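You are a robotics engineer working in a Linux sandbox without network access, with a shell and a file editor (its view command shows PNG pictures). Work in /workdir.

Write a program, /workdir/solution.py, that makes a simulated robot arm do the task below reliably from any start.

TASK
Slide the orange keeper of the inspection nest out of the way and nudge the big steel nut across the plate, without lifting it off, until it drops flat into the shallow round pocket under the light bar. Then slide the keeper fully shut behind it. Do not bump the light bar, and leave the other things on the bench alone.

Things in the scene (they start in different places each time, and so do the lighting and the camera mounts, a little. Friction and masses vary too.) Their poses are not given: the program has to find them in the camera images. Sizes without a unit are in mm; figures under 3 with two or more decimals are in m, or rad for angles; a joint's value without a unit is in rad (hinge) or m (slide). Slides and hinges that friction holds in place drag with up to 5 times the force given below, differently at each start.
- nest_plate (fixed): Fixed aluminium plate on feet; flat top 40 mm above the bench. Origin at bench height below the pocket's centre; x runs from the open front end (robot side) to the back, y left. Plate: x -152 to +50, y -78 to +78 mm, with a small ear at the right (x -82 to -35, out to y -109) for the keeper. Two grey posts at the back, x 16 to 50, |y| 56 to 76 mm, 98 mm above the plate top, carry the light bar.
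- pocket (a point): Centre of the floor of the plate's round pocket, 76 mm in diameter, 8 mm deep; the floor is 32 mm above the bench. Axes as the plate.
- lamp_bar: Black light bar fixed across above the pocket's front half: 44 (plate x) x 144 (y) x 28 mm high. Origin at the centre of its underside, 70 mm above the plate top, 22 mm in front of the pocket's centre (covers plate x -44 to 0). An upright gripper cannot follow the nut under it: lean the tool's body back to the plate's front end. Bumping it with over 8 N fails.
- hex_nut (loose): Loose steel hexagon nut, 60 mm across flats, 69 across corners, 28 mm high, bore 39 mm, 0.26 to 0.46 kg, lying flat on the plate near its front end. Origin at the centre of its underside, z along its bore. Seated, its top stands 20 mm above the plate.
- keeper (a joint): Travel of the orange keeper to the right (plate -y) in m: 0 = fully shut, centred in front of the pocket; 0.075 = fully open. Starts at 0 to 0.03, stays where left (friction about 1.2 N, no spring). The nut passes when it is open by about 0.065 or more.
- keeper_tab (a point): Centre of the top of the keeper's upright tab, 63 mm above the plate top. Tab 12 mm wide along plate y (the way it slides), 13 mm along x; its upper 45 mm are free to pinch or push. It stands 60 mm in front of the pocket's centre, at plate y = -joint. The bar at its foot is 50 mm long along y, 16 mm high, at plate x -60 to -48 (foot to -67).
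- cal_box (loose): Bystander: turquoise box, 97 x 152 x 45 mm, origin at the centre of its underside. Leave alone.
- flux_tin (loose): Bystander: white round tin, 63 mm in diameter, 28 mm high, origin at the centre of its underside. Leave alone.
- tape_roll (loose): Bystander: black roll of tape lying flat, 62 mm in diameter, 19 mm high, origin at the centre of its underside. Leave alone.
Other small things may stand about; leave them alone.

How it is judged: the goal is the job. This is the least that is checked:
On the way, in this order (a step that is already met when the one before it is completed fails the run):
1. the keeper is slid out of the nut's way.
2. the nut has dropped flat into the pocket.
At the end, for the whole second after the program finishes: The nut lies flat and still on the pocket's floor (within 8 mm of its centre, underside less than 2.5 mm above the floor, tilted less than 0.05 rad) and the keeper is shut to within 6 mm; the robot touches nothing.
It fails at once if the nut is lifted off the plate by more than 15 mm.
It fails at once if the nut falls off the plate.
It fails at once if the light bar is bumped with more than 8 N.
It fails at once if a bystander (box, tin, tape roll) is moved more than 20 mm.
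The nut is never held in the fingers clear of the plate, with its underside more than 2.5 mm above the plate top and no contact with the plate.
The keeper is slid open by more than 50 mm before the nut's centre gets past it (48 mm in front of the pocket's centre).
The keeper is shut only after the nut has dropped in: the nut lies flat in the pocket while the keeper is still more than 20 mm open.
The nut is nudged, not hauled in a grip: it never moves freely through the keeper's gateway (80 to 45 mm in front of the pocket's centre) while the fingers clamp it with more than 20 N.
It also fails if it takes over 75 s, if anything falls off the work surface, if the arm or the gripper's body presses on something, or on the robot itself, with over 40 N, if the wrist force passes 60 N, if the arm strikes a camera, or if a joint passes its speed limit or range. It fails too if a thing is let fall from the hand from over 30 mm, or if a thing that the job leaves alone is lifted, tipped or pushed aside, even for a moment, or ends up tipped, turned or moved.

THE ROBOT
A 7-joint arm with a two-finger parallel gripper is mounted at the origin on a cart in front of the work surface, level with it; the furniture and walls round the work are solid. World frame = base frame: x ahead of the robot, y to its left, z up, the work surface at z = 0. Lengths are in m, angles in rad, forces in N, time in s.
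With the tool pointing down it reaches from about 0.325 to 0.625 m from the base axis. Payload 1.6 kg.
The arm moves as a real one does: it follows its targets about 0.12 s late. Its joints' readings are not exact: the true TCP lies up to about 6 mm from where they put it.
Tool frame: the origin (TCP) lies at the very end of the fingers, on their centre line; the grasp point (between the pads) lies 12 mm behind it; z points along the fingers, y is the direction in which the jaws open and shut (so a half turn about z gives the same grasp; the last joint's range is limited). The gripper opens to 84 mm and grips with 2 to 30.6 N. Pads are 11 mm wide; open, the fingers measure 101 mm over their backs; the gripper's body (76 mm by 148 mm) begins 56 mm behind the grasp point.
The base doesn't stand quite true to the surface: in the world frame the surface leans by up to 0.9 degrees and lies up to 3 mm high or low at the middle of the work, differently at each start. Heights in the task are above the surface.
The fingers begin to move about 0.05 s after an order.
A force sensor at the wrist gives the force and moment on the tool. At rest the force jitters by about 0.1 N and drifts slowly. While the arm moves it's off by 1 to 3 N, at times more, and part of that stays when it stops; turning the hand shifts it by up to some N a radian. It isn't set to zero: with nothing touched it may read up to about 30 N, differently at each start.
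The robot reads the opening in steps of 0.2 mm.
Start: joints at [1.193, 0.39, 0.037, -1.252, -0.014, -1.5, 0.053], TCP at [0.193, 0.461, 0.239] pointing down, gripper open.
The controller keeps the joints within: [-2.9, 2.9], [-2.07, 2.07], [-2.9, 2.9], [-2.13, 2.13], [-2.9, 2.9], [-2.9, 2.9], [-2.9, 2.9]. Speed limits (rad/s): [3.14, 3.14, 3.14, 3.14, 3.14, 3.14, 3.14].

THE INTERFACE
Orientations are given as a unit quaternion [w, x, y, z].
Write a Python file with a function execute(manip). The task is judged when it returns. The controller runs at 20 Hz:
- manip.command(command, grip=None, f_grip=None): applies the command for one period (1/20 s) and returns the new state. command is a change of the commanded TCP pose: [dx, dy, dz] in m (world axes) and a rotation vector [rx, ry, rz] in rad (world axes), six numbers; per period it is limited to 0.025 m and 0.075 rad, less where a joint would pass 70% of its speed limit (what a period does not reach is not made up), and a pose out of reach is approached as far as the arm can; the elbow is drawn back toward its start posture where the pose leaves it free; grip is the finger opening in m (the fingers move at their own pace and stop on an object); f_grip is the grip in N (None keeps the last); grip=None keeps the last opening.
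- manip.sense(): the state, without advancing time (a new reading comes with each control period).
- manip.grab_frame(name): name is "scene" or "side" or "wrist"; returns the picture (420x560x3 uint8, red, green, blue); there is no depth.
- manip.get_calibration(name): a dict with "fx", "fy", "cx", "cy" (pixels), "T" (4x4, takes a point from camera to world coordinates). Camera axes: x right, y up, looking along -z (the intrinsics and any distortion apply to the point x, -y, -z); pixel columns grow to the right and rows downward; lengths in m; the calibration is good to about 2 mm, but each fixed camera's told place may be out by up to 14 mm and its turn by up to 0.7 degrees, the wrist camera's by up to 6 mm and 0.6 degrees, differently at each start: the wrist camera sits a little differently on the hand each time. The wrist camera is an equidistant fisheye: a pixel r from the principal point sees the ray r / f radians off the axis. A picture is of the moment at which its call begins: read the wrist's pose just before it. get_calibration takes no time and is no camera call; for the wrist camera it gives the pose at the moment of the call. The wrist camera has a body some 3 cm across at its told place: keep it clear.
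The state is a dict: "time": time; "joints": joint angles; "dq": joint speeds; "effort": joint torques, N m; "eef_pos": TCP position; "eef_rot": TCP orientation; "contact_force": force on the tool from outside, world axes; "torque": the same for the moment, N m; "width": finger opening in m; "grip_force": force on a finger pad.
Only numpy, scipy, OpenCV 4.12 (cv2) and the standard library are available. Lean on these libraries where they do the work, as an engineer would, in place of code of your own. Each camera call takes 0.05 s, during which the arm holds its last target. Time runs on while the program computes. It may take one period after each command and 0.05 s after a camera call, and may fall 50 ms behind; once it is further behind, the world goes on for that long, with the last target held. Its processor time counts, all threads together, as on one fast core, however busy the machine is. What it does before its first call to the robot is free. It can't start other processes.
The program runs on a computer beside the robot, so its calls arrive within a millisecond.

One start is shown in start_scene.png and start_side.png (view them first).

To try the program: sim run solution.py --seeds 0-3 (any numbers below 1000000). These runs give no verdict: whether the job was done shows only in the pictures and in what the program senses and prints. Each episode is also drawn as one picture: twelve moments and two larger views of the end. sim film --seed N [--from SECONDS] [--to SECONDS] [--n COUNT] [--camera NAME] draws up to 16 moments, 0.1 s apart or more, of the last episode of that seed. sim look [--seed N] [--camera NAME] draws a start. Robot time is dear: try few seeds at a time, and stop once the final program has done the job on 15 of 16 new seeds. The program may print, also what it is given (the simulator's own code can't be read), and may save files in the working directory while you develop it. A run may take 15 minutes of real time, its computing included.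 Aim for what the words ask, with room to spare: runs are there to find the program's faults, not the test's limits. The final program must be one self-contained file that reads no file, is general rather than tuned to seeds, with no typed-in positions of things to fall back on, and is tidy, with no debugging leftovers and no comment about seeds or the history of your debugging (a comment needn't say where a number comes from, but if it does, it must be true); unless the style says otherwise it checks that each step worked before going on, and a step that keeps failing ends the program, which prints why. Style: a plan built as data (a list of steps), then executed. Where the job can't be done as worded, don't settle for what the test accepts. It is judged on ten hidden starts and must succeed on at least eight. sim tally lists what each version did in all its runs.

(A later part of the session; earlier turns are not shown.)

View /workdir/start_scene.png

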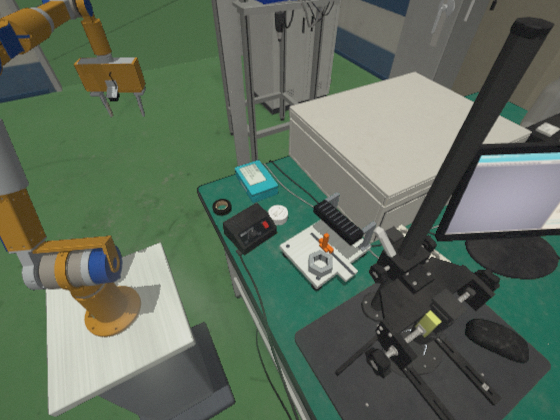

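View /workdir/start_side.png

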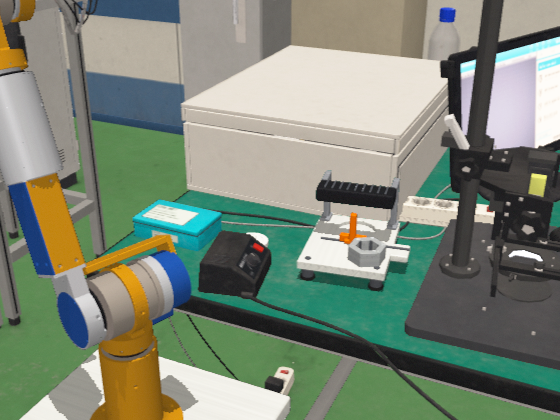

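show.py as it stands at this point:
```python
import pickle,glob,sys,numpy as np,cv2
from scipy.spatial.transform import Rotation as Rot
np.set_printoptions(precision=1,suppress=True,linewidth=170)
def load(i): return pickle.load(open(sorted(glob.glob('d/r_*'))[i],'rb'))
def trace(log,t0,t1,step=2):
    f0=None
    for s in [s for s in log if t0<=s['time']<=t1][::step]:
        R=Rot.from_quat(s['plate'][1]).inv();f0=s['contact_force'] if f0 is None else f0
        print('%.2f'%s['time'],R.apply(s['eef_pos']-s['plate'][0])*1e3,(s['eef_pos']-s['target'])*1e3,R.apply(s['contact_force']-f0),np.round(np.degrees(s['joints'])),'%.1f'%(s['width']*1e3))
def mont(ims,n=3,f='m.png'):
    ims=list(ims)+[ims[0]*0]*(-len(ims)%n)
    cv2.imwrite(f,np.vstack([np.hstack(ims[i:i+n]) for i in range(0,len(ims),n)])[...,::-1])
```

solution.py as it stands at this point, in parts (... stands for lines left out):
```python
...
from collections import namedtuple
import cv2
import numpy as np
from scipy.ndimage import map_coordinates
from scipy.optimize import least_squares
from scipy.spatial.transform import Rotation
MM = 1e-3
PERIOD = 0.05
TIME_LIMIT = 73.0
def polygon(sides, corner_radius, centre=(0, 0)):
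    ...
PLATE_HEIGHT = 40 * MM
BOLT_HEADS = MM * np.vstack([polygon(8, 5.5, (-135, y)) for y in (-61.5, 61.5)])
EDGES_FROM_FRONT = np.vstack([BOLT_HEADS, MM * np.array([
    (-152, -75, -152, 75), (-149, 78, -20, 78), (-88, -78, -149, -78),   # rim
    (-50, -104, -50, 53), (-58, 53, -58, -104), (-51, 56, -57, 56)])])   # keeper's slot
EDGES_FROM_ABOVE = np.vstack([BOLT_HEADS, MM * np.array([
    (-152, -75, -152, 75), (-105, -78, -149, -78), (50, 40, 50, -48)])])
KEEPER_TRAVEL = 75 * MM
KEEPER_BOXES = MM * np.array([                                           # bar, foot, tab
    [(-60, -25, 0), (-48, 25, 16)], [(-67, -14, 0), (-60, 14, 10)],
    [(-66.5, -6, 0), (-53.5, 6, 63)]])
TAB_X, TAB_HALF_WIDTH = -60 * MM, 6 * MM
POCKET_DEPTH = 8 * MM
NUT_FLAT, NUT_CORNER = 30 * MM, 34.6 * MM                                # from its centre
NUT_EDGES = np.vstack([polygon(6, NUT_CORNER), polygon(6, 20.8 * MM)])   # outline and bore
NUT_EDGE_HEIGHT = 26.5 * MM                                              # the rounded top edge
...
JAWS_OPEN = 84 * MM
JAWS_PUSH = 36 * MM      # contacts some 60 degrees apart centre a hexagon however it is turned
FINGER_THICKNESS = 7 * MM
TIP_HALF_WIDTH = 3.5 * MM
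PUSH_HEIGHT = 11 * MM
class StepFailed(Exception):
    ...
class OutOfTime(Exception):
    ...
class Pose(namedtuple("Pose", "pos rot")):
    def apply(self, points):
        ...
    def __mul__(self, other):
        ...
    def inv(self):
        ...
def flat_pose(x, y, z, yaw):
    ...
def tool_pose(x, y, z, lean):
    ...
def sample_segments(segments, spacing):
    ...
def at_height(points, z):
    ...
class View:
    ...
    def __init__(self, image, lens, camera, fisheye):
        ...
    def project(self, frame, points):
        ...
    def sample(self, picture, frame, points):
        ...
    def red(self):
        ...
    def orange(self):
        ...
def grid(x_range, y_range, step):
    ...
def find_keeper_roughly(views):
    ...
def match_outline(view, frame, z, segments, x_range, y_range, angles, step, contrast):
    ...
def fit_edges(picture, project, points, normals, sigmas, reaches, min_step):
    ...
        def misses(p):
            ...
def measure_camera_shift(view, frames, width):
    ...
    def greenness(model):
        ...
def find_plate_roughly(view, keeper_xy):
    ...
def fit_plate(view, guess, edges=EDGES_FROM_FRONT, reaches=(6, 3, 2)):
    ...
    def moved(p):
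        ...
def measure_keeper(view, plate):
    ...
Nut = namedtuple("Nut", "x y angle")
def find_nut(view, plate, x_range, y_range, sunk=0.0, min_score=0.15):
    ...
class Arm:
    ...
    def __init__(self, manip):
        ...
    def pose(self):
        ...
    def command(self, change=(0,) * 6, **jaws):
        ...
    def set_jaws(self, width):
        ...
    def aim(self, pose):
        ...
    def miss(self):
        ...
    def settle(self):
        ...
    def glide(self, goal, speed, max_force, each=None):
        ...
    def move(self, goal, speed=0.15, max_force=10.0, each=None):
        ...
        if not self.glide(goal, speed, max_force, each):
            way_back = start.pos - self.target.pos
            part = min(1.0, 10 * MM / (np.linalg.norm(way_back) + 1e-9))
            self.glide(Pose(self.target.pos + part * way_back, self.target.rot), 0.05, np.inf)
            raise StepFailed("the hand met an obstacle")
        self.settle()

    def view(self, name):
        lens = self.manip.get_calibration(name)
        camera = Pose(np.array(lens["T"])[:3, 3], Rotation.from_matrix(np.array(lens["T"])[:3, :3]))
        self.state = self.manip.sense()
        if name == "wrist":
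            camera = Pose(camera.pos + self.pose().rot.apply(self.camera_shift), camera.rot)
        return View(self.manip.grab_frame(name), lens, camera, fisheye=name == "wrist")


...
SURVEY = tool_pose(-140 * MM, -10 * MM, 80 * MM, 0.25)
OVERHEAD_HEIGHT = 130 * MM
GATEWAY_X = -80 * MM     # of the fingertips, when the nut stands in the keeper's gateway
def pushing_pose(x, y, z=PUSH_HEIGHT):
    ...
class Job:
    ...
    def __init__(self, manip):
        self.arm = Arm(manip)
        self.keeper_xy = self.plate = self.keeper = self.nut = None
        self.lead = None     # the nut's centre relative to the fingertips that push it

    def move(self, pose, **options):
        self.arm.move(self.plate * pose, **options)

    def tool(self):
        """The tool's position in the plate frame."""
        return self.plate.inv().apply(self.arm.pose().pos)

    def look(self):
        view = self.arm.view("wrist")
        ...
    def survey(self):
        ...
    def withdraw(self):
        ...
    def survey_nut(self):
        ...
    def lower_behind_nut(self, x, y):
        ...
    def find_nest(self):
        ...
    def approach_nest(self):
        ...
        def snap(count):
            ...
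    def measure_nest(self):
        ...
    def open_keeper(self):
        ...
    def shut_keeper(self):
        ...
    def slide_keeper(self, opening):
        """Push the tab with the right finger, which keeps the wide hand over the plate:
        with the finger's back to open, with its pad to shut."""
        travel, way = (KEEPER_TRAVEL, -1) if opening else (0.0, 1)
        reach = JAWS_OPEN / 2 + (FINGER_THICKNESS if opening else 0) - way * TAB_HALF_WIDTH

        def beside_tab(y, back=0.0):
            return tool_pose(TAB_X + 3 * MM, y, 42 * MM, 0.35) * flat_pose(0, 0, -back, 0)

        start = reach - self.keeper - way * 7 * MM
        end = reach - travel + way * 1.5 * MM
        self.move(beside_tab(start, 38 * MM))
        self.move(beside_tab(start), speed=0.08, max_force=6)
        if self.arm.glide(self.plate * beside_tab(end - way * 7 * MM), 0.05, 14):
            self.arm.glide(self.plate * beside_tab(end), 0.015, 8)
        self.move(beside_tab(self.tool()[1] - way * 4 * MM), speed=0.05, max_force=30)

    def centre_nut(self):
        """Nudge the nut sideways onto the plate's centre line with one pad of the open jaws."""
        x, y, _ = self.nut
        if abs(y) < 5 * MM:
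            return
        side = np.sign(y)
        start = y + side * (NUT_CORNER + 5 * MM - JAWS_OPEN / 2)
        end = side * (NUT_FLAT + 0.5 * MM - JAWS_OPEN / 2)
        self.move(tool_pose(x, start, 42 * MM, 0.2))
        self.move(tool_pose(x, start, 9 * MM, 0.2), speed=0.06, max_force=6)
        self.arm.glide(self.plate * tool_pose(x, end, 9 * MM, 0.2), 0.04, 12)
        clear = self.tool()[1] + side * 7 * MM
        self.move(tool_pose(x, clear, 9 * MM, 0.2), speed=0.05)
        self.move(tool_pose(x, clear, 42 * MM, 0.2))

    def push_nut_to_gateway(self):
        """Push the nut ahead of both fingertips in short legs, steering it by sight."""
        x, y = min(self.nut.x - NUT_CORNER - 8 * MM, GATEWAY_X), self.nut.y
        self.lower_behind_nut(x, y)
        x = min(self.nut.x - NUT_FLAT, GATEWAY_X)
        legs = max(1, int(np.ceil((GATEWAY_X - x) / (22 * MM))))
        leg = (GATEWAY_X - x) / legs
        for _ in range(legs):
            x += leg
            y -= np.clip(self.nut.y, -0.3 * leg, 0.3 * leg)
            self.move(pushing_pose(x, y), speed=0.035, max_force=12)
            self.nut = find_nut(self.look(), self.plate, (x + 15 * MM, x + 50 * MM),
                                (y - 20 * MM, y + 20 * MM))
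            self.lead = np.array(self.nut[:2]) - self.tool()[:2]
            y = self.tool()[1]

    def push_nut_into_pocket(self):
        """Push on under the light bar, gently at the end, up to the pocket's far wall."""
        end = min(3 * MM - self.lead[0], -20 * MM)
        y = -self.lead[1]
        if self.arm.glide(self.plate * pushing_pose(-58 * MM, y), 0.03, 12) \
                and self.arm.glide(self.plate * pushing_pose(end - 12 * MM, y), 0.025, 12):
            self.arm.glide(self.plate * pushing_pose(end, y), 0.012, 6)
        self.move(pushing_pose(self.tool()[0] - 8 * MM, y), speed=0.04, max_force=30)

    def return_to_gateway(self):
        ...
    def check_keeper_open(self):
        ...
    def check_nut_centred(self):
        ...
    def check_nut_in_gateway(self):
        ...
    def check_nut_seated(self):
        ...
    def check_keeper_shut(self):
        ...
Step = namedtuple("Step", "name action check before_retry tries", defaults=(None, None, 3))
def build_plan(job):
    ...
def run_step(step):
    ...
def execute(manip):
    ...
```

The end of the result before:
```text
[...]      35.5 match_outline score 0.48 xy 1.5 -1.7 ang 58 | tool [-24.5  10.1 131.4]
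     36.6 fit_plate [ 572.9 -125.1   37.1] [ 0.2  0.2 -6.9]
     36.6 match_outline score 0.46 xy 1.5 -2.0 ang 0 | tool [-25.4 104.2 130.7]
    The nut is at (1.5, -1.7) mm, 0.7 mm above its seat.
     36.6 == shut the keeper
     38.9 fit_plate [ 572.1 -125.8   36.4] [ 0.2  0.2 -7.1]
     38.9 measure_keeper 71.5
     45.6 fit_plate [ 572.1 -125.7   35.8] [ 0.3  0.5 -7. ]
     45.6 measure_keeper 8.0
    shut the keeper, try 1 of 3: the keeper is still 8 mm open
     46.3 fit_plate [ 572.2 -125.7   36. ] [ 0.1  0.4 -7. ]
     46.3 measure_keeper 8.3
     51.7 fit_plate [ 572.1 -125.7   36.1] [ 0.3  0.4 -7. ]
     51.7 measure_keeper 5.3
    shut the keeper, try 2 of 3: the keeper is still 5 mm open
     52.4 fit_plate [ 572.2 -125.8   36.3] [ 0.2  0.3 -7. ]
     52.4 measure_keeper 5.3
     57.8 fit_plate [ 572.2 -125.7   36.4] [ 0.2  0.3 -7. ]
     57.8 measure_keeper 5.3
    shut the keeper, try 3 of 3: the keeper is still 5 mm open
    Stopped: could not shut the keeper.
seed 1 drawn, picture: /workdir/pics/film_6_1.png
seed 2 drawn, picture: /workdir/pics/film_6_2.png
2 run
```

```bash
cd /workdir; python3 -c "
from show import *
log,sh=load(-1);trace(log,6.4,13,2);print();trace(log,40.3,45,2);mont([s['im'] for s in sh if s['s']['time']>28][:6])"
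```

View /workdir/m.png

```text
6.45 [-139.3  -10.7   81.8] [-0.  -0.2  0.2] [0. 0. 0.] [   1.   15.  -18. -104.    9.  -48.  -13.] 84.0
6.55 [-138.1  -10.1   81.6] [-2.3 -2.2  0.3] [ 0.3  0.  -0.2] [   1.   15.  -17. -104.    8.  -48.  -13.] 84.0
6.65 [-134.8   -7.4   80.4] [-6.9 -5.9 -0.5] [-0.6 -1.1 -1.1] [   1.   15.  -17. -104.    8.  -48.  -12.] 84.0
6.75 [-125.8    1.6   79.8] [-8.6 -6.5 -0.5] [ 0.9  0.6 -0.2] [   2.   16.  -16. -104.    8.  -47.  -11.] 84.0
6.85 [-114.7   12.    79.6] [-8.2 -5.9 -0.1] [0.7 0.2 0.3] [   3.   16.  -15. -103.    8.  -46.   -9.] 84.0
6.95 [-103.6   23.5   79.2] [-7.5 -4.4  0.1] [0.3 0.4 0.2] [   3.   17.  -14. -103.    7.  -45.   -7.] 84.0
7.05 [-92.8  33.   78.7] [-7.4 -4.7  0.2] [-0.   0.4 -0.2] [   4.   18.  -14. -102.    7.  -43.   -6.] 84.0
7.15 [-82.4  42.7  78.2] [-6.5 -3.9  0.2] [1.2 0.4 0.5] [   5.   19.  -13. -101.    7.  -42.   -4.] 84.0
7.25 [-74.9  49.7  77.8] [-4.  -2.1  0.1] [-0.1  0.   0.1] [   5.   19.  -13. -101.    6.  -42.   -3.] 84.0
7.35 [-71.3  52.8  77.6] [-1.3 -0.3 -0. ] [-0.2  0.7 -0.4] [   5.   20.  -12. -100.    6.  -41.   -2.] 84.0
7.45 [-70.5  53.7  77.6] [-0.4  0.5 -0.1] [ 0.1  0.2 -0.3] [   5.   20.  -12. -100.    6.  -41.   -2.] 84.0
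7.55 [-69.8  53.8  77.6] [-0.1  0.6  1.1] [-0.1  0.1  0.2] [   5.   20.  -12. -100.    6.  -41.   -2.] 84.0
7.65 [-67.8  53.5  75. ] [-0.3  0.3  4.5] [-0.2 -0.3  0. ] [   5.   20.  -12. -100.    5.  -41.   -2.] 84.0
7.75 [-64.9  53.3  69.2] [-0.1  0.   5.8] [ 0.1  0.1 -0.6] [   5.   21.  -11. -100.    6.  -40.   -2.] 84.0
7.85 [-62.9  53.2  61.5] [-0.7 -0.   5.3] [-0.6 -0.5 -0.3] [   4.   22.  -11. -100.    6.  -39.   -2.] 84.0
7.95 [-60.8  53.   54. ] [-1.1 -0.1  4.8] [-0.5 -0.2 -0.1] [   4.   22.  -10. -101.    6.  -38.   -2.] 84.0
8.05 [-58.7  53.   46.9] [-1.2 -0.1  3.7] [0.1 0.6 0.1] [   3.   23.  -10. -101.    6.  -37.   -2.] 84.0
8.15 [-57.6  53.   42.9] [-0.7 -0.2  0.9] [ 0.3 -0.1 -0.2] [   3.   24.  -10. -101.    6.  -37.   -2.] 84.0
8.25 [-57.2  53.1  42.2] [-0.2 -0.2  0.2] [-0.2  0.3 -0.2] [   3.   24.  -10. -101.    6.  -36.   -2.] 84.0
8.35 [-57.2  52.9  41.9] [-0.1  0.8 -0.1] [ 0.   0.5 -0. ] [   3.   24.   -9. -101.    6.  -36.   -2.] 84.0
8.45 [-57.2  49.7  41.6] [ 0.1  2.5 -0.4] [ 0.9 -0.1 -0.5] [   2.   24.   -9. -101.    6.  -36.   -3.] 84.0
8.55 [-57.   47.1  41.2] [ 0.5  4.7 -0.8] [-0.8  3.1  2.5] [   2.   24.   -9. -101.    6.  -36.   -4.] 84.0
8.65 [-56.9  46.3  41.3] [ 1.2  8.7 -0.7] [-1.7  5.6  5.1] [   1.   24.   -9. -101.    7.  -36.   -4.] 84.0
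8.75 [-57.   42.   41.2] [ 1.2  9.2 -0.7] [-1.3  5.6  4.2] [   0.   24.   -8. -101.    7.  -36.   -5.] 84.0
8.85 [-57.1  37.2  41.1] [ 1.   9.3 -0.9] [-2.2  5.7  5.4] [  -1.   24.   -8. -101.    7.  -37.   -6.] 84.0
8.95 [-57.2  32.3  41.1] [ 1.   9.3 -0.9] [-2.   5.7  4.6] [  -1.   24.   -8. -101.    7.  -37.   -7.] 84.0
9.05 [-57.2  27.5  41. ] [ 1.   9.3 -0.9] [-1.6  5.3  5.2] [  -2.   24.   -8. -101.    7.  -37.   -7.] 84.0
9.15 [-57.2  22.8  41. ] [ 1.   9.4 -0.9] [-1.   4.9  4.4] [  -3.   24.   -7. -101.    8.  -37.   -8.] 84.0
9.25 [-57.2  18.1  41. ] [ 1.   9.6 -0.9] [-0.9  5.9  4. ] [  -4.   24.   -7. -101.    8.  -37.   -9.] 84.0
9.35 [-57.2  13.6  41.1] [ 1.   9.9 -0.9] [-0.4  6.   4.1] [  -5.   24.   -7. -101.    8.  -37.  -10.] 84.0
9.45 [-57.2   9.1  41.1] [ 1.  10.3 -0.8] [-0.3  5.6  2.7] [  -6.   24.   -7. -101.    8.  -37.  -10.] 84.0
9.55 [-57.2   4.8  41.2] [ 1.1 10.8 -0.8] [0.4 5.6 1.3] [  -6.   24.   -6. -100.    9.  -37.  -11.] 84.0
9.65 [-57.3   0.6  41.3] [ 1.1 11.4 -0.7] [1.4 5.2 0.9] [  -7.   24.   -6. -100.    9.  -37.  -12.] 84.0
9.75 [-57.3  -3.9  41.2] [ 1.  10.5 -0.7] [1.3 5.1 0.2] [  -8.   24.   -6. -100.    9.  -37.  -13.] 84.0
9.85 [-57.3  -6.   41.2] [ 0.8  8.5 -0.8] [1.  5.4 0.1] [  -8.   24.   -6. -100.    9.  -37.  -13.] 84.0
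9.95 [-57.3  -6.6  41.2] [ 0.8  8.9 -0.8] [0.5 5.6 0.5] [  -8.   24.   -6. -100.    9.  -37.  -13.] 84.0
10.05 [-57.3  -7.8  41.2] [ 0.8  9.1 -0.8] [0.7 5.4 1.1] [  -9.   24.   -6. -100.    9.  -37.  -13.] 84.0
10.15 [-57.3  -9.1  41.2] [ 0.8  9.2 -0.8] [0.8 5.3 0.2] [  -9.   24.   -6. -100.    9.  -37.  -13.] 84.0
10.25 [-57.3 -10.4  41.2] [ 0.8  9.3 -0.8] [0.9 4.9 0.1] [  -9.   24.   -5. -100.    9.  -37.  -13.] 84.0
10.35 [-57.3 -11.8  41.2] [ 0.8  9.3 -0.8] [0.7 5.4 0.1] [ -10.   24.   -5. -100.    9.  -37.  -14.] 84.0
10.45 [-57.3 -12.9  41.2] [ 0.8  8.6 -0.8] [0.9 5.3 0.1] [ -10.   24.   -5. -100.    9.  -37.  -14.] 84.0
10.55 [-57.3 -13.1  41.2] [ 0.6  7.4 -0.8] [0.5 5.2 0.3] [ -10.   24.   -5. -100.    9.  -37.  -14.] 84.0
10.65 [-57.2 -13.   41.1] [ 0.1  3.2 -0.9] [ 1.9  3.5 -3. ] [ -10.   24.   -5. -100.    9.  -37.  -13.] 84.0
10.75 [-57.4 -13.1  41.1] [-0.5 -1.  -0.9] [ 1.1  2.3 -2.1] [  -9.   24.   -5. -100.    8.  -37.  -12.] 84.0
10.85 [-57.5 -13.   41.2] [-1.  -4.1 -0.8] [ 0.4  0.4 -0.7] [  -9.   24.   -5. -100.    7.  -37.  -12.] 84.0
10.95 [-57.6 -13.   41.2] [-1.1 -4.  -0.9] [ 0.3 -0.1 -0.2] [  -9.   24.   -6. -100.    7.  -37.  -11.] 84.0
11.05 [-57.8 -12.7  41.2] [-1.2 -3.7 -0.8] [ 0.3  0.  -0.2] [  -9.   24.   -6. -100.    7.  -37.  -11.] 84.0
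11.15 [-57.8 -12.5  41.6] [-1.2 -3.5 -0.4] [ 0.1  0.1 -0.5] [  -9.   24.   -6. -100.    7.  -37.  -11.] 84.0
11.25 [-57.6 -11.4  41.8] [-0.9 -2.4 -0.2] [-0.3  0.2 -0.3] [  -9.   24.   -5. -100.    7.  -37.  -11.] 84.0
11.35 [-57.4 -10.4  42. ] [-0.6 -1.4 -0. ] [ 0.  -0.1 -0.1] [  -9.   24.   -5. -100.    7.  -37.  -11.] 84.0
11.45 [-57.3  -9.5  42. ] [-0.4 -0.6  0. ] [-0.1 -0.2 -0.2] [  -9.   23.   -5. -100.    7.  -37.  -11.] 84.0
11.55 [-58.9  -8.9  42.9] [-0.4  0.2 -3.2] [ 0.3  0.2 -0.2] [  -9.   23.   -5. -100.    7.  -38.  -11.] 84.0
11.65 [-62.2  -8.7  48.3] [-0.2  0.7 -7.3] [ 0.3 -0.4 -0.8] [  -9.   23.   -5. -100.    7.  -39.  -11.] 84.0
11.75 [-65.5  -8.3  59.3] [ 1.1  1.2 -8.6] [0.6 0.7 0.3] [ -9.  22.  -5. -99.   6. -42. -10.] 84.0
11.85 [-68.4  -8.9  69.2] [ 0.8  0.9 -5.4] [ 0.6 -0.5  0.6] [ -9.  21.  -5. -98.   6. -44. -10.] 84.0
11.95 [-69.8  -9.   74.2] [-0.1  0.9 -1.8] [0.3 0.1 0.9] [ -9.  21.  -5. -98.   6. -45. -10.] 84.0
12.05 [-70.3  -9.1  75.2] [-0.6  0.9 -0.8] [ 0.5  0.  -0.1] [ -9.  21.  -5. -98.   6. -46. -10.] 84.0
12.15 [-70.3  -9.3  75.4] [-0.6  0.7 -0.6] [ 0.5  0.5 -0.3] [ -9.  21.  -5. -98.   5. -46. -10.] 84.0
12.25 [-70.7  -9.8  76.9] [ 3.2 -0.3  0.6] [ 1.2  0.  -0.3] [ -9.  20.  -5. -98.   5. -46. -10.] 84.0
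12.35 [-76.9  -9.4  77.5] [ 6.8 -0.3  0.7] [0.8 0.6 0.1] [ -9.  20.  -5. -99.   5. -46. -10.] 84.0
12.45 [-89.3 -10.7  77.9] [ 8.4 -1.8  0.2] [0.5 0.1 0.1] [  -9.   18.   -6. -100.    5.  -46.  -10.] 84.0
12.55 [-103.1  -10.9   78.7] [ 8.6 -2.   0.2] [ 0.6 -0.6 -0.6] [  -8.   17.   -6. -102.    5.  -46.  -10.] 84.0
12.65 [-117.1  -11.    79.6] [ 8.7 -2.1  0.3] [ 0.2 -0.1  0.4] [  -8.   15.   -6. -104.    5.  -47.  -10.] 84.0
12.75 [-129.3  -11.    80.3] [ 6.3 -1.8  0.5] [0.5 0.5 0.2] [  -8.   14.   -7. -106.    5.  -47.  -10.] 84.0
12.85 [-137.   -10.8   80.5] [ 2.9 -1.2  0.5] [-0.4  0.8  0.5] [  -8.   13.   -7. -106.    5.  -47.  -10.] 84.0
12.95 [-139.5  -10.6   80.4] [ 0.5 -0.6  0.4] [ 0.4 -0.2 -0.1] [  -8.   12.   -7. -107.    5.  -47.  -10.] 84.0

40.30 [-61.4 -42.7  58.1] [-0.4 -0.2  5.4] [0. 0. 0.] [-14.  22.  -4. -99.   8. -39. -16.] 84.0
40.40 [-59.3 -42.8  50.6] [-1.  -0.2  5. ] [ 1.  -0.7  0.1] [ -14.   23.   -4. -100.    8.  -38.  -16.] 84.0
40.50 [-57.8 -42.7  44.5] [-0.8 -0.1  2.5] [-0.7 -0.5 -0.2] [ -14.   23.   -4. -100.    8.  -38.  -16.] 84.0
40.60 [-57.3 -42.8  42.4] [-0.3 -0.2  0.4] [-0.1 -0.5  0.3] [ -14.   24.   -4. -100.    8.  -37.  -16.] 84.0
40.70 [-57.  -42.8  42.3] [-0.1 -0.3  0.3] [-0.4 -0.4  0.7] [ -14.   24.   -4. -100.    8.  -37.  -16.] 84.0
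40.80 [-57.4 -42.5  41.8] [-0.8 -3.6 -0.2] [-0.  -0.2  0.7] [ -14.   24.   -4. -100.    8.  -37.  -16.] 84.0
40.90 [-57.7 -39.   40.8] [-1.3 -4.9 -1.2] [ 0.6 -0.5  0.3] [ -14.   24.   -4. -100.    8.  -37.  -15.] 84.0
41.00 [-58.1 -35.6  39.9] [-2.  -6.3 -2.1] [ 0.9 -2.8 -0.7] [ -13.   24.   -4. -100.    7.  -37.  -15.] 84.0
41.10 [-58.9 -35.5  40.4] [ -3.2 -10.9  -1.6] [ 1.6 -5.9 -3.6] [ -12.   24.   -4. -100.    7.  -37.  -14.] 84.0
41.20 [-58.7 -31.7  40.5] [ -3.2 -12.   -1.6] [ 1.7 -6.1 -2.9] [ -12.   24.   -4. -101.    6.  -37.  -13.] 84.0
41.30 [-58.7 -26.7  40.5] [ -3.2 -11.9  -1.5] [ 2.  -6.2 -3.3] [ -11.   23.   -5. -101.    6.  -37.  -12.] 84.0
41.40 [-58.7 -21.8  40.5] [ -3.2 -11.9  -1.5] [ 1.7 -5.7 -3.1] [ -10.   23.   -5. -101.    6.  -36.  -11.] 84.0
41.50 [-58.7 -17.   40.6] [ -3.2 -11.9  -1.5] [ 2.2 -6.2 -3.3] [  -9.   23.   -5. -101.    6.  -36.  -10.] 84.0
41.60 [-58.7 -12.1  40.6] [ -3.2 -11.9  -1.4] [ 2.1 -5.9 -2.9] [  -9.   23.   -5. -101.    5.  -36.  -10.] 84.0
41.70 [-58.7  -7.3  40.6] [ -3.2 -12.   -1.4] [ 2.2 -6.  -2.9] [  -8.   23.   -5. -101.    5.  -36.   -9.] 84.0
41.80 [-58.7  -2.6  40.7] [ -3.2 -12.1  -1.4] [ 1.6 -6.1 -3.5] [  -7.   23.   -5. -101.    5.  -36.   -8.] 84.0
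41.90 [-58.7   2.2  40.7] [ -3.2 -12.2  -1.3] [ 1.3 -5.8 -2.4] [  -7.   23.   -5. -102.    4.  -36.   -7.] 84.0
42.00 [-58.7   7.   40.7] [ -3.2 -12.3  -1.3] [ 1.2 -6.  -1.9] [  -6.   23.   -5. -102.    4.  -36.   -6.] 84.0
42.10 [-58.7  11.8  40.8] [ -3.2 -12.4  -1.3] [ 0.7 -5.8 -2.1] [  -5.   23.   -5. -102.    4.  -36.   -5.] 84.0
42.20 [-58.7  16.5  40.8] [ -3.2 -12.4  -1.2] [ 1.6 -6.1 -2.2] [  -4.   23.   -6. -102.    3.  -36.   -4.] 84.0
42.30 [-58.6  20.3  40.9] [-2.8 -9.9 -1.1] [ 1.1 -5.7 -1. ] [  -4.   23.   -6. -102.    3.  -36.   -4.] 84.0
42.40 [-58.6  21.1  40.9] [-2.8 -9.5 -1.1] [ 1.4 -6.  -1.6] [  -4.   23.   -6. -102.    3.  -36.   -4.] 84.0
42.50 [-58.6  21.9  40.9] [ -2.9 -10.1  -1.1] [ 1.4 -6.  -1.7] [  -4.   23.   -6. -102.    3.  -36.   -3.] 84.0
42.60 [-58.6  23.2  40.9] [ -2.9 -10.2  -1.1] [ 1.3 -6.  -1.7] [  -3.   23.   -6. -102.    3.  -36.   -3.] 84.0
42.70 [-58.6  24.5  40.9] [ -2.9 -10.2  -1.1] [ 0.7 -6.6 -1.9] [  -3.   23.   -6. -102.    3.  -36.   -3.] 84.0
42.80 [-58.6  25.9  40.9] [ -2.8 -10.2  -1.1] [ 0.8 -5.6 -1.9] [  -3.   23.   -6. -102.    3.  -36.   -3.] 84.0
42.90 [-58.5  27.3  40.9] [ -2.8 -10.   -1.1] [ 1.  -6.1 -1.8] [  -3.   23.   -6. -102.    3.  -36.   -2.] 84.0
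43.00 [-58.5  27.9  41. ] [-2.7 -9.4 -1.1] [ 0.7 -6.1 -1.6] [  -3.   23.   -6. -102.    3.  -36.   -2.] 84.0
43.10 [-58.5  27.8  41. ] [-2.3 -6.  -1. ] [ 0.3 -4.7 -0.2] [  -3.   23.   -6. -102.    3.  -36.   -2.] 84.0
43.20 [-58.4  27.8  41.3] [-1.6 -1.5 -0.7] [-0.6 -3.1  1.3] [  -3.   23.   -5. -102.    4.  -36.   -3.] 84.0
43.30 [-58.4  27.9  41.3] [-1.   3.1 -0.7] [-0.4 -2.1  2. ] [  -4.   23.   -5. -102.    4.  -36.   -4.] 84.0
43.40 [-58.3  27.9  41. ] [-0.8  4.3 -1. ] [-0.9 -1.8  1.7] [  -4.   23.   -5. -102.    5.  -36.   -4.] 84.0
43.50 [-58.1  27.9  41. ] [-0.6  4.3 -1. ] [-0.5 -1.1  0.7] [  -4.   23.   -5. -102.    5.  -36.   -5.] 84.0
43.60 [-57.4  27.7  41.5] [ 0.1  4.1 -0.5] [ 0.1 -0.7  0.7] [  -4.   23.   -5. -102.    5.  -36.   -5.] 84.0
43.70 [-57.2  27.8  41.8] [ 0.3  4.1 -0.2] [-0.4 -0.8  0.6] [  -4.   23.   -5. -102.    5.  -36.   -5.] 84.0
43.80 [-56.9  27.7  42. ] [ 0.6  4.  -0. ] [ 0.3 -0.1  0.6] [  -4.   23.   -5. -102.    5.  -36.   -5.] 84.0
43.90 [-57.   26.1  42.1] [0.3 2.4 0.1] [ 0.2 -0.6  0.5] [  -4.   23.   -5. -102.    5.  -36.   -5.] 84.0
44.00 [-57.1  25.   42.2] [0.1 1.3 0.2] [ 0.1 -1.1  0.2] [  -4.   23.   -5. -102.    4.  -36.   -5.] 84.0
44.10 [-58.1  24.4  43.1] [ 0.4  0.4 -3. ] [ 0.4 -0.7  0.1] [  -4.   23.   -5. -102.    4.  -36.   -5.] 84.0
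44.20 [-60.7  23.6  49.2] [ 1.1 -0.9 -6.4] [ 0.1 -1.  -0.1] [  -4.   22.   -5. -101.    4.  -38.   -4.] 84.0
44.30 [-64.1  23.4  60.3] [ 2.  -1.8 -7.6] [-0.2 -0.3  0.5] [  -4.   21.   -5. -100.    4.  -41.   -4.] 84.0
44.40 [-66.9  23.8  70.2] [ 1.7 -1.8 -4.5] [-0.9 -0.6  0.7] [ -4.  20.  -5. -99.   4. -43.  -4.] 84.0
44.50 [-68.5  24.   75. ] [ 0.5 -1.5 -1. ] [ 0.  -0.7  0.9] [ -4.  20.  -5. -99.   3. -44.  -4.] 84.0
44.60 [-69.4  24.2  75.7] [-0.3 -1.2 -0.3] [ 0.  -0.3  0.3] [ -4.  20.  -5. -99.   3. -44.  -4.] 84.0
44.70 [-69.7  24.3  75.7] [-0.6 -1.1 -0.3] [ 0.1 -0.2  0.2] [ -4.  20.  -5. -99.   3. -45.  -4.] 84.0
44.80 [-69.9  24.3  77.1] [3.2 0.3 0.8] [ 0.5 -0.1  0.7] [ -4.  20.  -5. -99.   3. -45.  -4.] 84.0
44.90 [-75.7  23.   77.6] [6.9 3.1 0.9] [-0.2 -0.7  0.6] [  -4.   19.   -5. -100.    3.  -45.   -4.] 84.0
45.00 [-86.9  17.1  77.9] [8.6 3.5 0.4] [-0.  -1.4 -0.5] [  -5.   18.   -5. -101.    4.  -45.   -5.] 84.0
```

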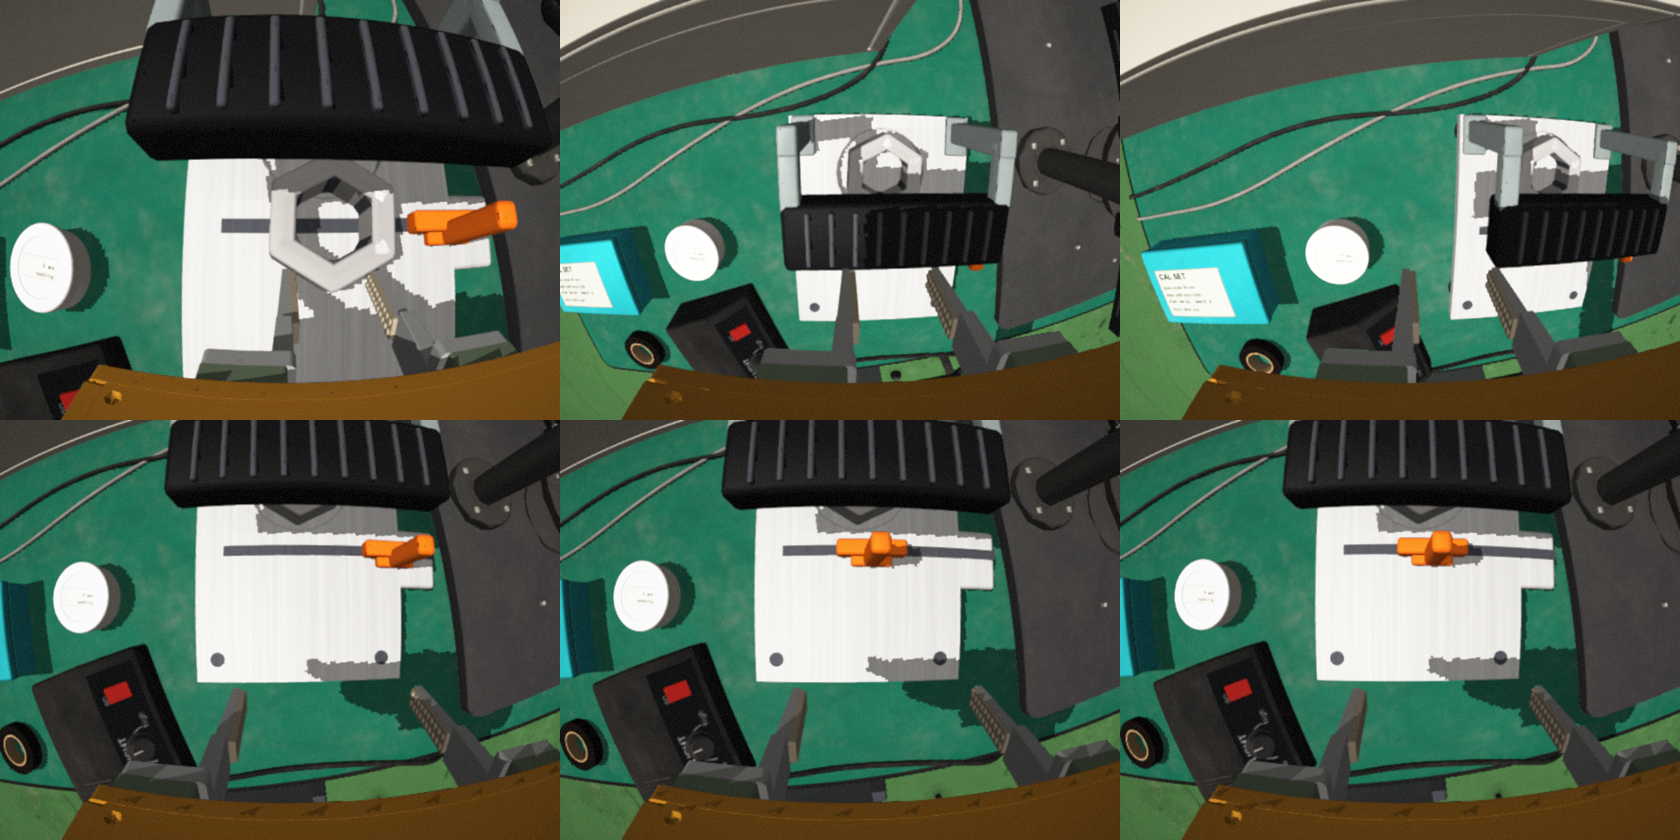

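```bash
cd /workdir; python3 - <<'E'
s=open('solution.py').read()
def rep(a,b):
    global s
    assert s.count(a)==1,a
    s=s.replace(a,b)
def between(a,b,new):
    global s
    i=s.index(a);j=s.index(b,i);s=s[:i]+new+s[j:]
rep('''    def view(self, name):''','''    def push(self, goal, speed, max_force):
        """Push something until the tool is at a pose or the force grows too much.

        The arm gives about a millimetre per newton, so the target has to go past the goal.
        """
        way = goal.pos - self.pose().pos
        way /= np.linalg.norm(way)
        free = self.glide(goal, speed, max_force)
        for _ in range(2):
            self.command()
            short = (goal.pos - self.pose().pos) @ way
            if not free or short < 0.7 * MM:
                break
            free = self.glide(Pose(self.target.pos + short * way, goal.rot), 0.02, 5)
        return free

    def view(self, name):''')
rep('''    def tool(self):''','''    def push(self, pose, speed, max_force):
        return self.arm.push(self.plate * pose, speed, max_force)

    def tool(self):''')
between('''        if self.arm.glide(self.plate * beside_tab(end -''','''        self.move(beside_tab(self.tool''','''        self.push(beside_tab(end), 0.045, 15)
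''')
rep("self.arm.glide(self.plate * tool_pose(x, end, 9 * MM, 0.2), 0.04, 12)","self.push(tool_pose(x, end, 9 * MM, 0.2), 0.035, 12)")
rep('''            self.move(pushing_pose(x, y), speed=0.035, max_force=12)
''','''            if not self.push(pushing_pose(x, y), 0.035, 10):
                raise StepFailed("the nut is blocked")
''')
between('''        if self.arm.glide(self.plate * pushing_pose(-58''','''        self.move(pushing_pose(self.tool()[0] - 8''','''        for x, speed in ((-58 * MM, 0.03), (-38 * MM, 0.02), (end, 0.012)):
            if not self.push(pushing_pose(x, y), speed, 6):
                break
''')
rep("end = reach - travel + way * 1.5 * MM","end = reach - travel + way * 2 * MM")
open('solution.py','w').write(s)
E
sed -i 's/^    wrap(.fit_plate.*$/    if VERB: &/; s/    if VERB:     wrap/    if VERB: wrap/; s/^class Rec:/VERB=False\nclass Rec:/' dev.py; sim run dev.py --seeds 2-4
```

```text
seed 2: ran (43.3 s, 0.05 s of it while the program computed)
  peaks (forces smoothed over 0.04 s; joint_speed as a share of its limit): {'wrist_N': 12.35, 'joint_speed': 0.31}
  printed:
      0.0 == find the nest
      0.1 == approach the nest
      5.2 measure_camera_shift [ 3.4 -1.3 -2. ]
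      5.2 == measure plate, keeper and nut
      5.2 match_outline score 0.62 xy 6.6 -8.0 ang -7 | tool 
      6.4 measure_keeper 8.8
      6.4 match_outline score 0.70 xy -112.5 18.5 ang 50 | tool [-139.2  -10.6   82.5]
      6.4 == open the keeper
     13.8 measure_keeper 75.0
     13.8 match_outline score 0.71 xy -112.5 18.5 ang 50 | tool [-139.4  -10.8   80.2]
     13.8 == centre the nut
     18.8 measure_keeper 75.3
     18.8 match_outline score 0.75 xy -107.7 -0.5 ang 58 | tool [-140.9   -9.9   79.5]
     18.8 == push the nut to the gateway
     21.4 match_outline score 0.77 xy -92.7 -0.2 ang 58 | tool [-118.8   -0.6   11.6]
     22.2 match_outline score 0.72 xy -73.6 -0.3 ang 58 | tool [-99.5  -0.9  11.2]
     23.0 match_outline score 0.65 xy -54.8 -0.4 ang 58 | tool [-80.4  -0.8  10.7]
     23.0 == push the nut into the pocket
     30.9 match_outline score 0.49 xy 1.4 -1.7 ang 58 | tool [-24.5  10.1 131.4]
     32.0 match_outline score 0.47 xy 1.8 -1.7 ang 58 | tool [-25.5 104.1 130.5]
    The nut is at (1.4, -1.7) mm, 0.1 mm above its seat.
     32.0 == shut the keeper
     34.3 measure_keeper 75.0
     42.0 measure_keeper 0.5
    Done: the nut lies in the pocket and the keeper is shut.
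seed 3: ran (60.52 s, 0.17 s of it while the program computed)
  peaks (forces smoothed over 0.04 s; joint_speed as a share of its limit): {'wrist_N': 12.68, 'joint_speed': 0.4}
  printed:
      0.0 == find the nest
      0.1 == approach the nest
      5.3 measure_camera_shift [-1.4 -0.7  0.7]
      5.3 == measure plate, keeper and nut
      5.4 match_outline score 0.54 xy 2.5 16.4 ang 1 | tool 
      6.5 measure_keeper 22.3
      6.6 match_outline score 0.64 xy -120.6 -5.6 ang 28 | tool [-140.    -9.9   82.2]
      6.6 == open the keeper
     13.1 measure_keeper 75.5
     13.2 match_outline score 0.65 xy -120.5 -5.7 ang 28 | tool [-139.7  -10.7   80. ]
     13.2 == centre the nut
     17.7 measure_keeper 75.5
     17.8 match_outline score 0.65 xy -120.1 4.4 ang 28 | tool [-141.   -10.6   80.2]
     17.8 == push the nut to the gateway
     20.8 match_outline score 0.74 xy -102.2 -2.4 ang 20 | tool [-132.1   -0.5   11.3]
     21.5 match_outline score 0.69 xy -86.1 -1.0 ang 20 | tool [-115.2    1.3   11.5]
     22.3 match_outline score 0.65 xy -69.2 -0.1 ang 20 | tool [-97.9   2.1  11.1]
     23.1 match_outline score 0.57 xy -52.0 -0.5 ang 18 | tool [-80.4   1.6  11.3]
     23.1 == push the nut into the pocket
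     31.1 match_outline score 0.35 xy 1.5 0.9 ang 12 | tool [-24.5  10.2 131.2]
     32.2 match_outline score 0.34 xy 0.5 -0.7 ang 15 | tool [-25.2 104.3 130.1]
    The nut is at (1.5, 0.9) mm, 4.3 mm above its seat.
    push the nut into the pocket, try 1 of 3: the nut does not lie flat in the pocket
     34.5 measure_keeper 75.5
     44.5 match_outline score 0.40 xy 2.4 0.5 ang 15 | tool [-24.5  10.2 131.2]
     45.6 match_outline score 0.39 xy 2.3 -1.0 ang 15 | tool [-25.2 104.3 130.1]
    The nut is at (2.4, 0.5) mm, 4.1 mm above its seat.
    push the nut into the pocket, try 2 of 3: the nut does not lie flat in the pocket
     47.8 measure_keeper 75.8
     53.7 force stop 6 [-21.5   1.2  10.7]
     58.1 match_outline score 0.42 xy 3.4 0.2 ang 15 | tool [-24.5  10.2 131.2]
     59.2 match_outline score 0.40 xy 4.2 -1.3 ang 12 | tool [-25.2 104.3 130.1]
    The nut is at (3.4, 0.2) mm, 3.9 mm above its seat.
    push the nut into the pocket, try 3 of 3: the nut does not lie flat in the pocket
    Stopped: could not push the nut into the pocket.
seed 4: ran (45.78 s, 0.13 s of it while the program computed)
  peaks (forces smoothed over 0.04 s; joint_speed as a share of its limit): {'wrist_N': 10.75, 'joint_speed': 0.32}
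  printed:
      0.0 == find the nest
      0.1 == approach the nest
      5.3 measure_camera_shift [-2.2 -0.7 -5.4]
      5.3 == measure plate, keeper and nut
      5.4 match_outline score 0.56 xy 12.9 22.0 ang -6 | tool 
      6.6 measure_keeper 26.0
      6.6 match_outline score 0.70 xy -112.5 -9.8 ang 32 | tool [-139.7   -9.7   82.2]
      6.6 == open the keeper
     14.6 measure_keeper 75.0
     14.6 match_outline score 0.73 xy -112.4 -9.8 ang 32 | tool [-139.9   -7.8   79.3]
     14.6 == centre the nut
     21.1 measure_keeper 75.0
     21.1 match_outline score 0.72 xy -113.0 7.0 ang 35 | tool [-139.7  -10.6   80. ]
     21.1 == push the nut to the gateway
     23.9 match_outline score 0.76 xy -91.4 0.5 ang 32 | tool [-122.1   -0.1   11.8]
     24.8 match_outline score 0.67 xy -70.1 0.0 ang 32 | tool [-100.4   -0.5   12. ]
     25.6 match_outline score 0.58 xy -49.2 1.3 ang 32 | tool [-79.1   0.1  10.8]
     25.6 == push the nut into the pocket
     33.3 match_outline score 0.41 xy 3.7 -2.2 ang 35 | tool [-24.5   9.9 131.4]
     34.4 match_outline score 0.38 xy 2.6 -0.8 ang 30 | tool [-24.4 105.2 131.1]
    The nut is at (3.7, -2.2) mm, -3.8 mm above its seat.
     34.4 == shut the keeper
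     36.9 measure_keeper 75.5
     44.4 measure_keeper 0.3
    Done: the nut lies in the pocket and the keeper is shut.
seed 2 drawn, picture: /workdir/pics/film_9_2.png
seed 3 drawn, picture: /workdir/pics/film_9_3.png
seed 4 drawn, picture: /workdir/pics/film_9_4.png
3 run
```

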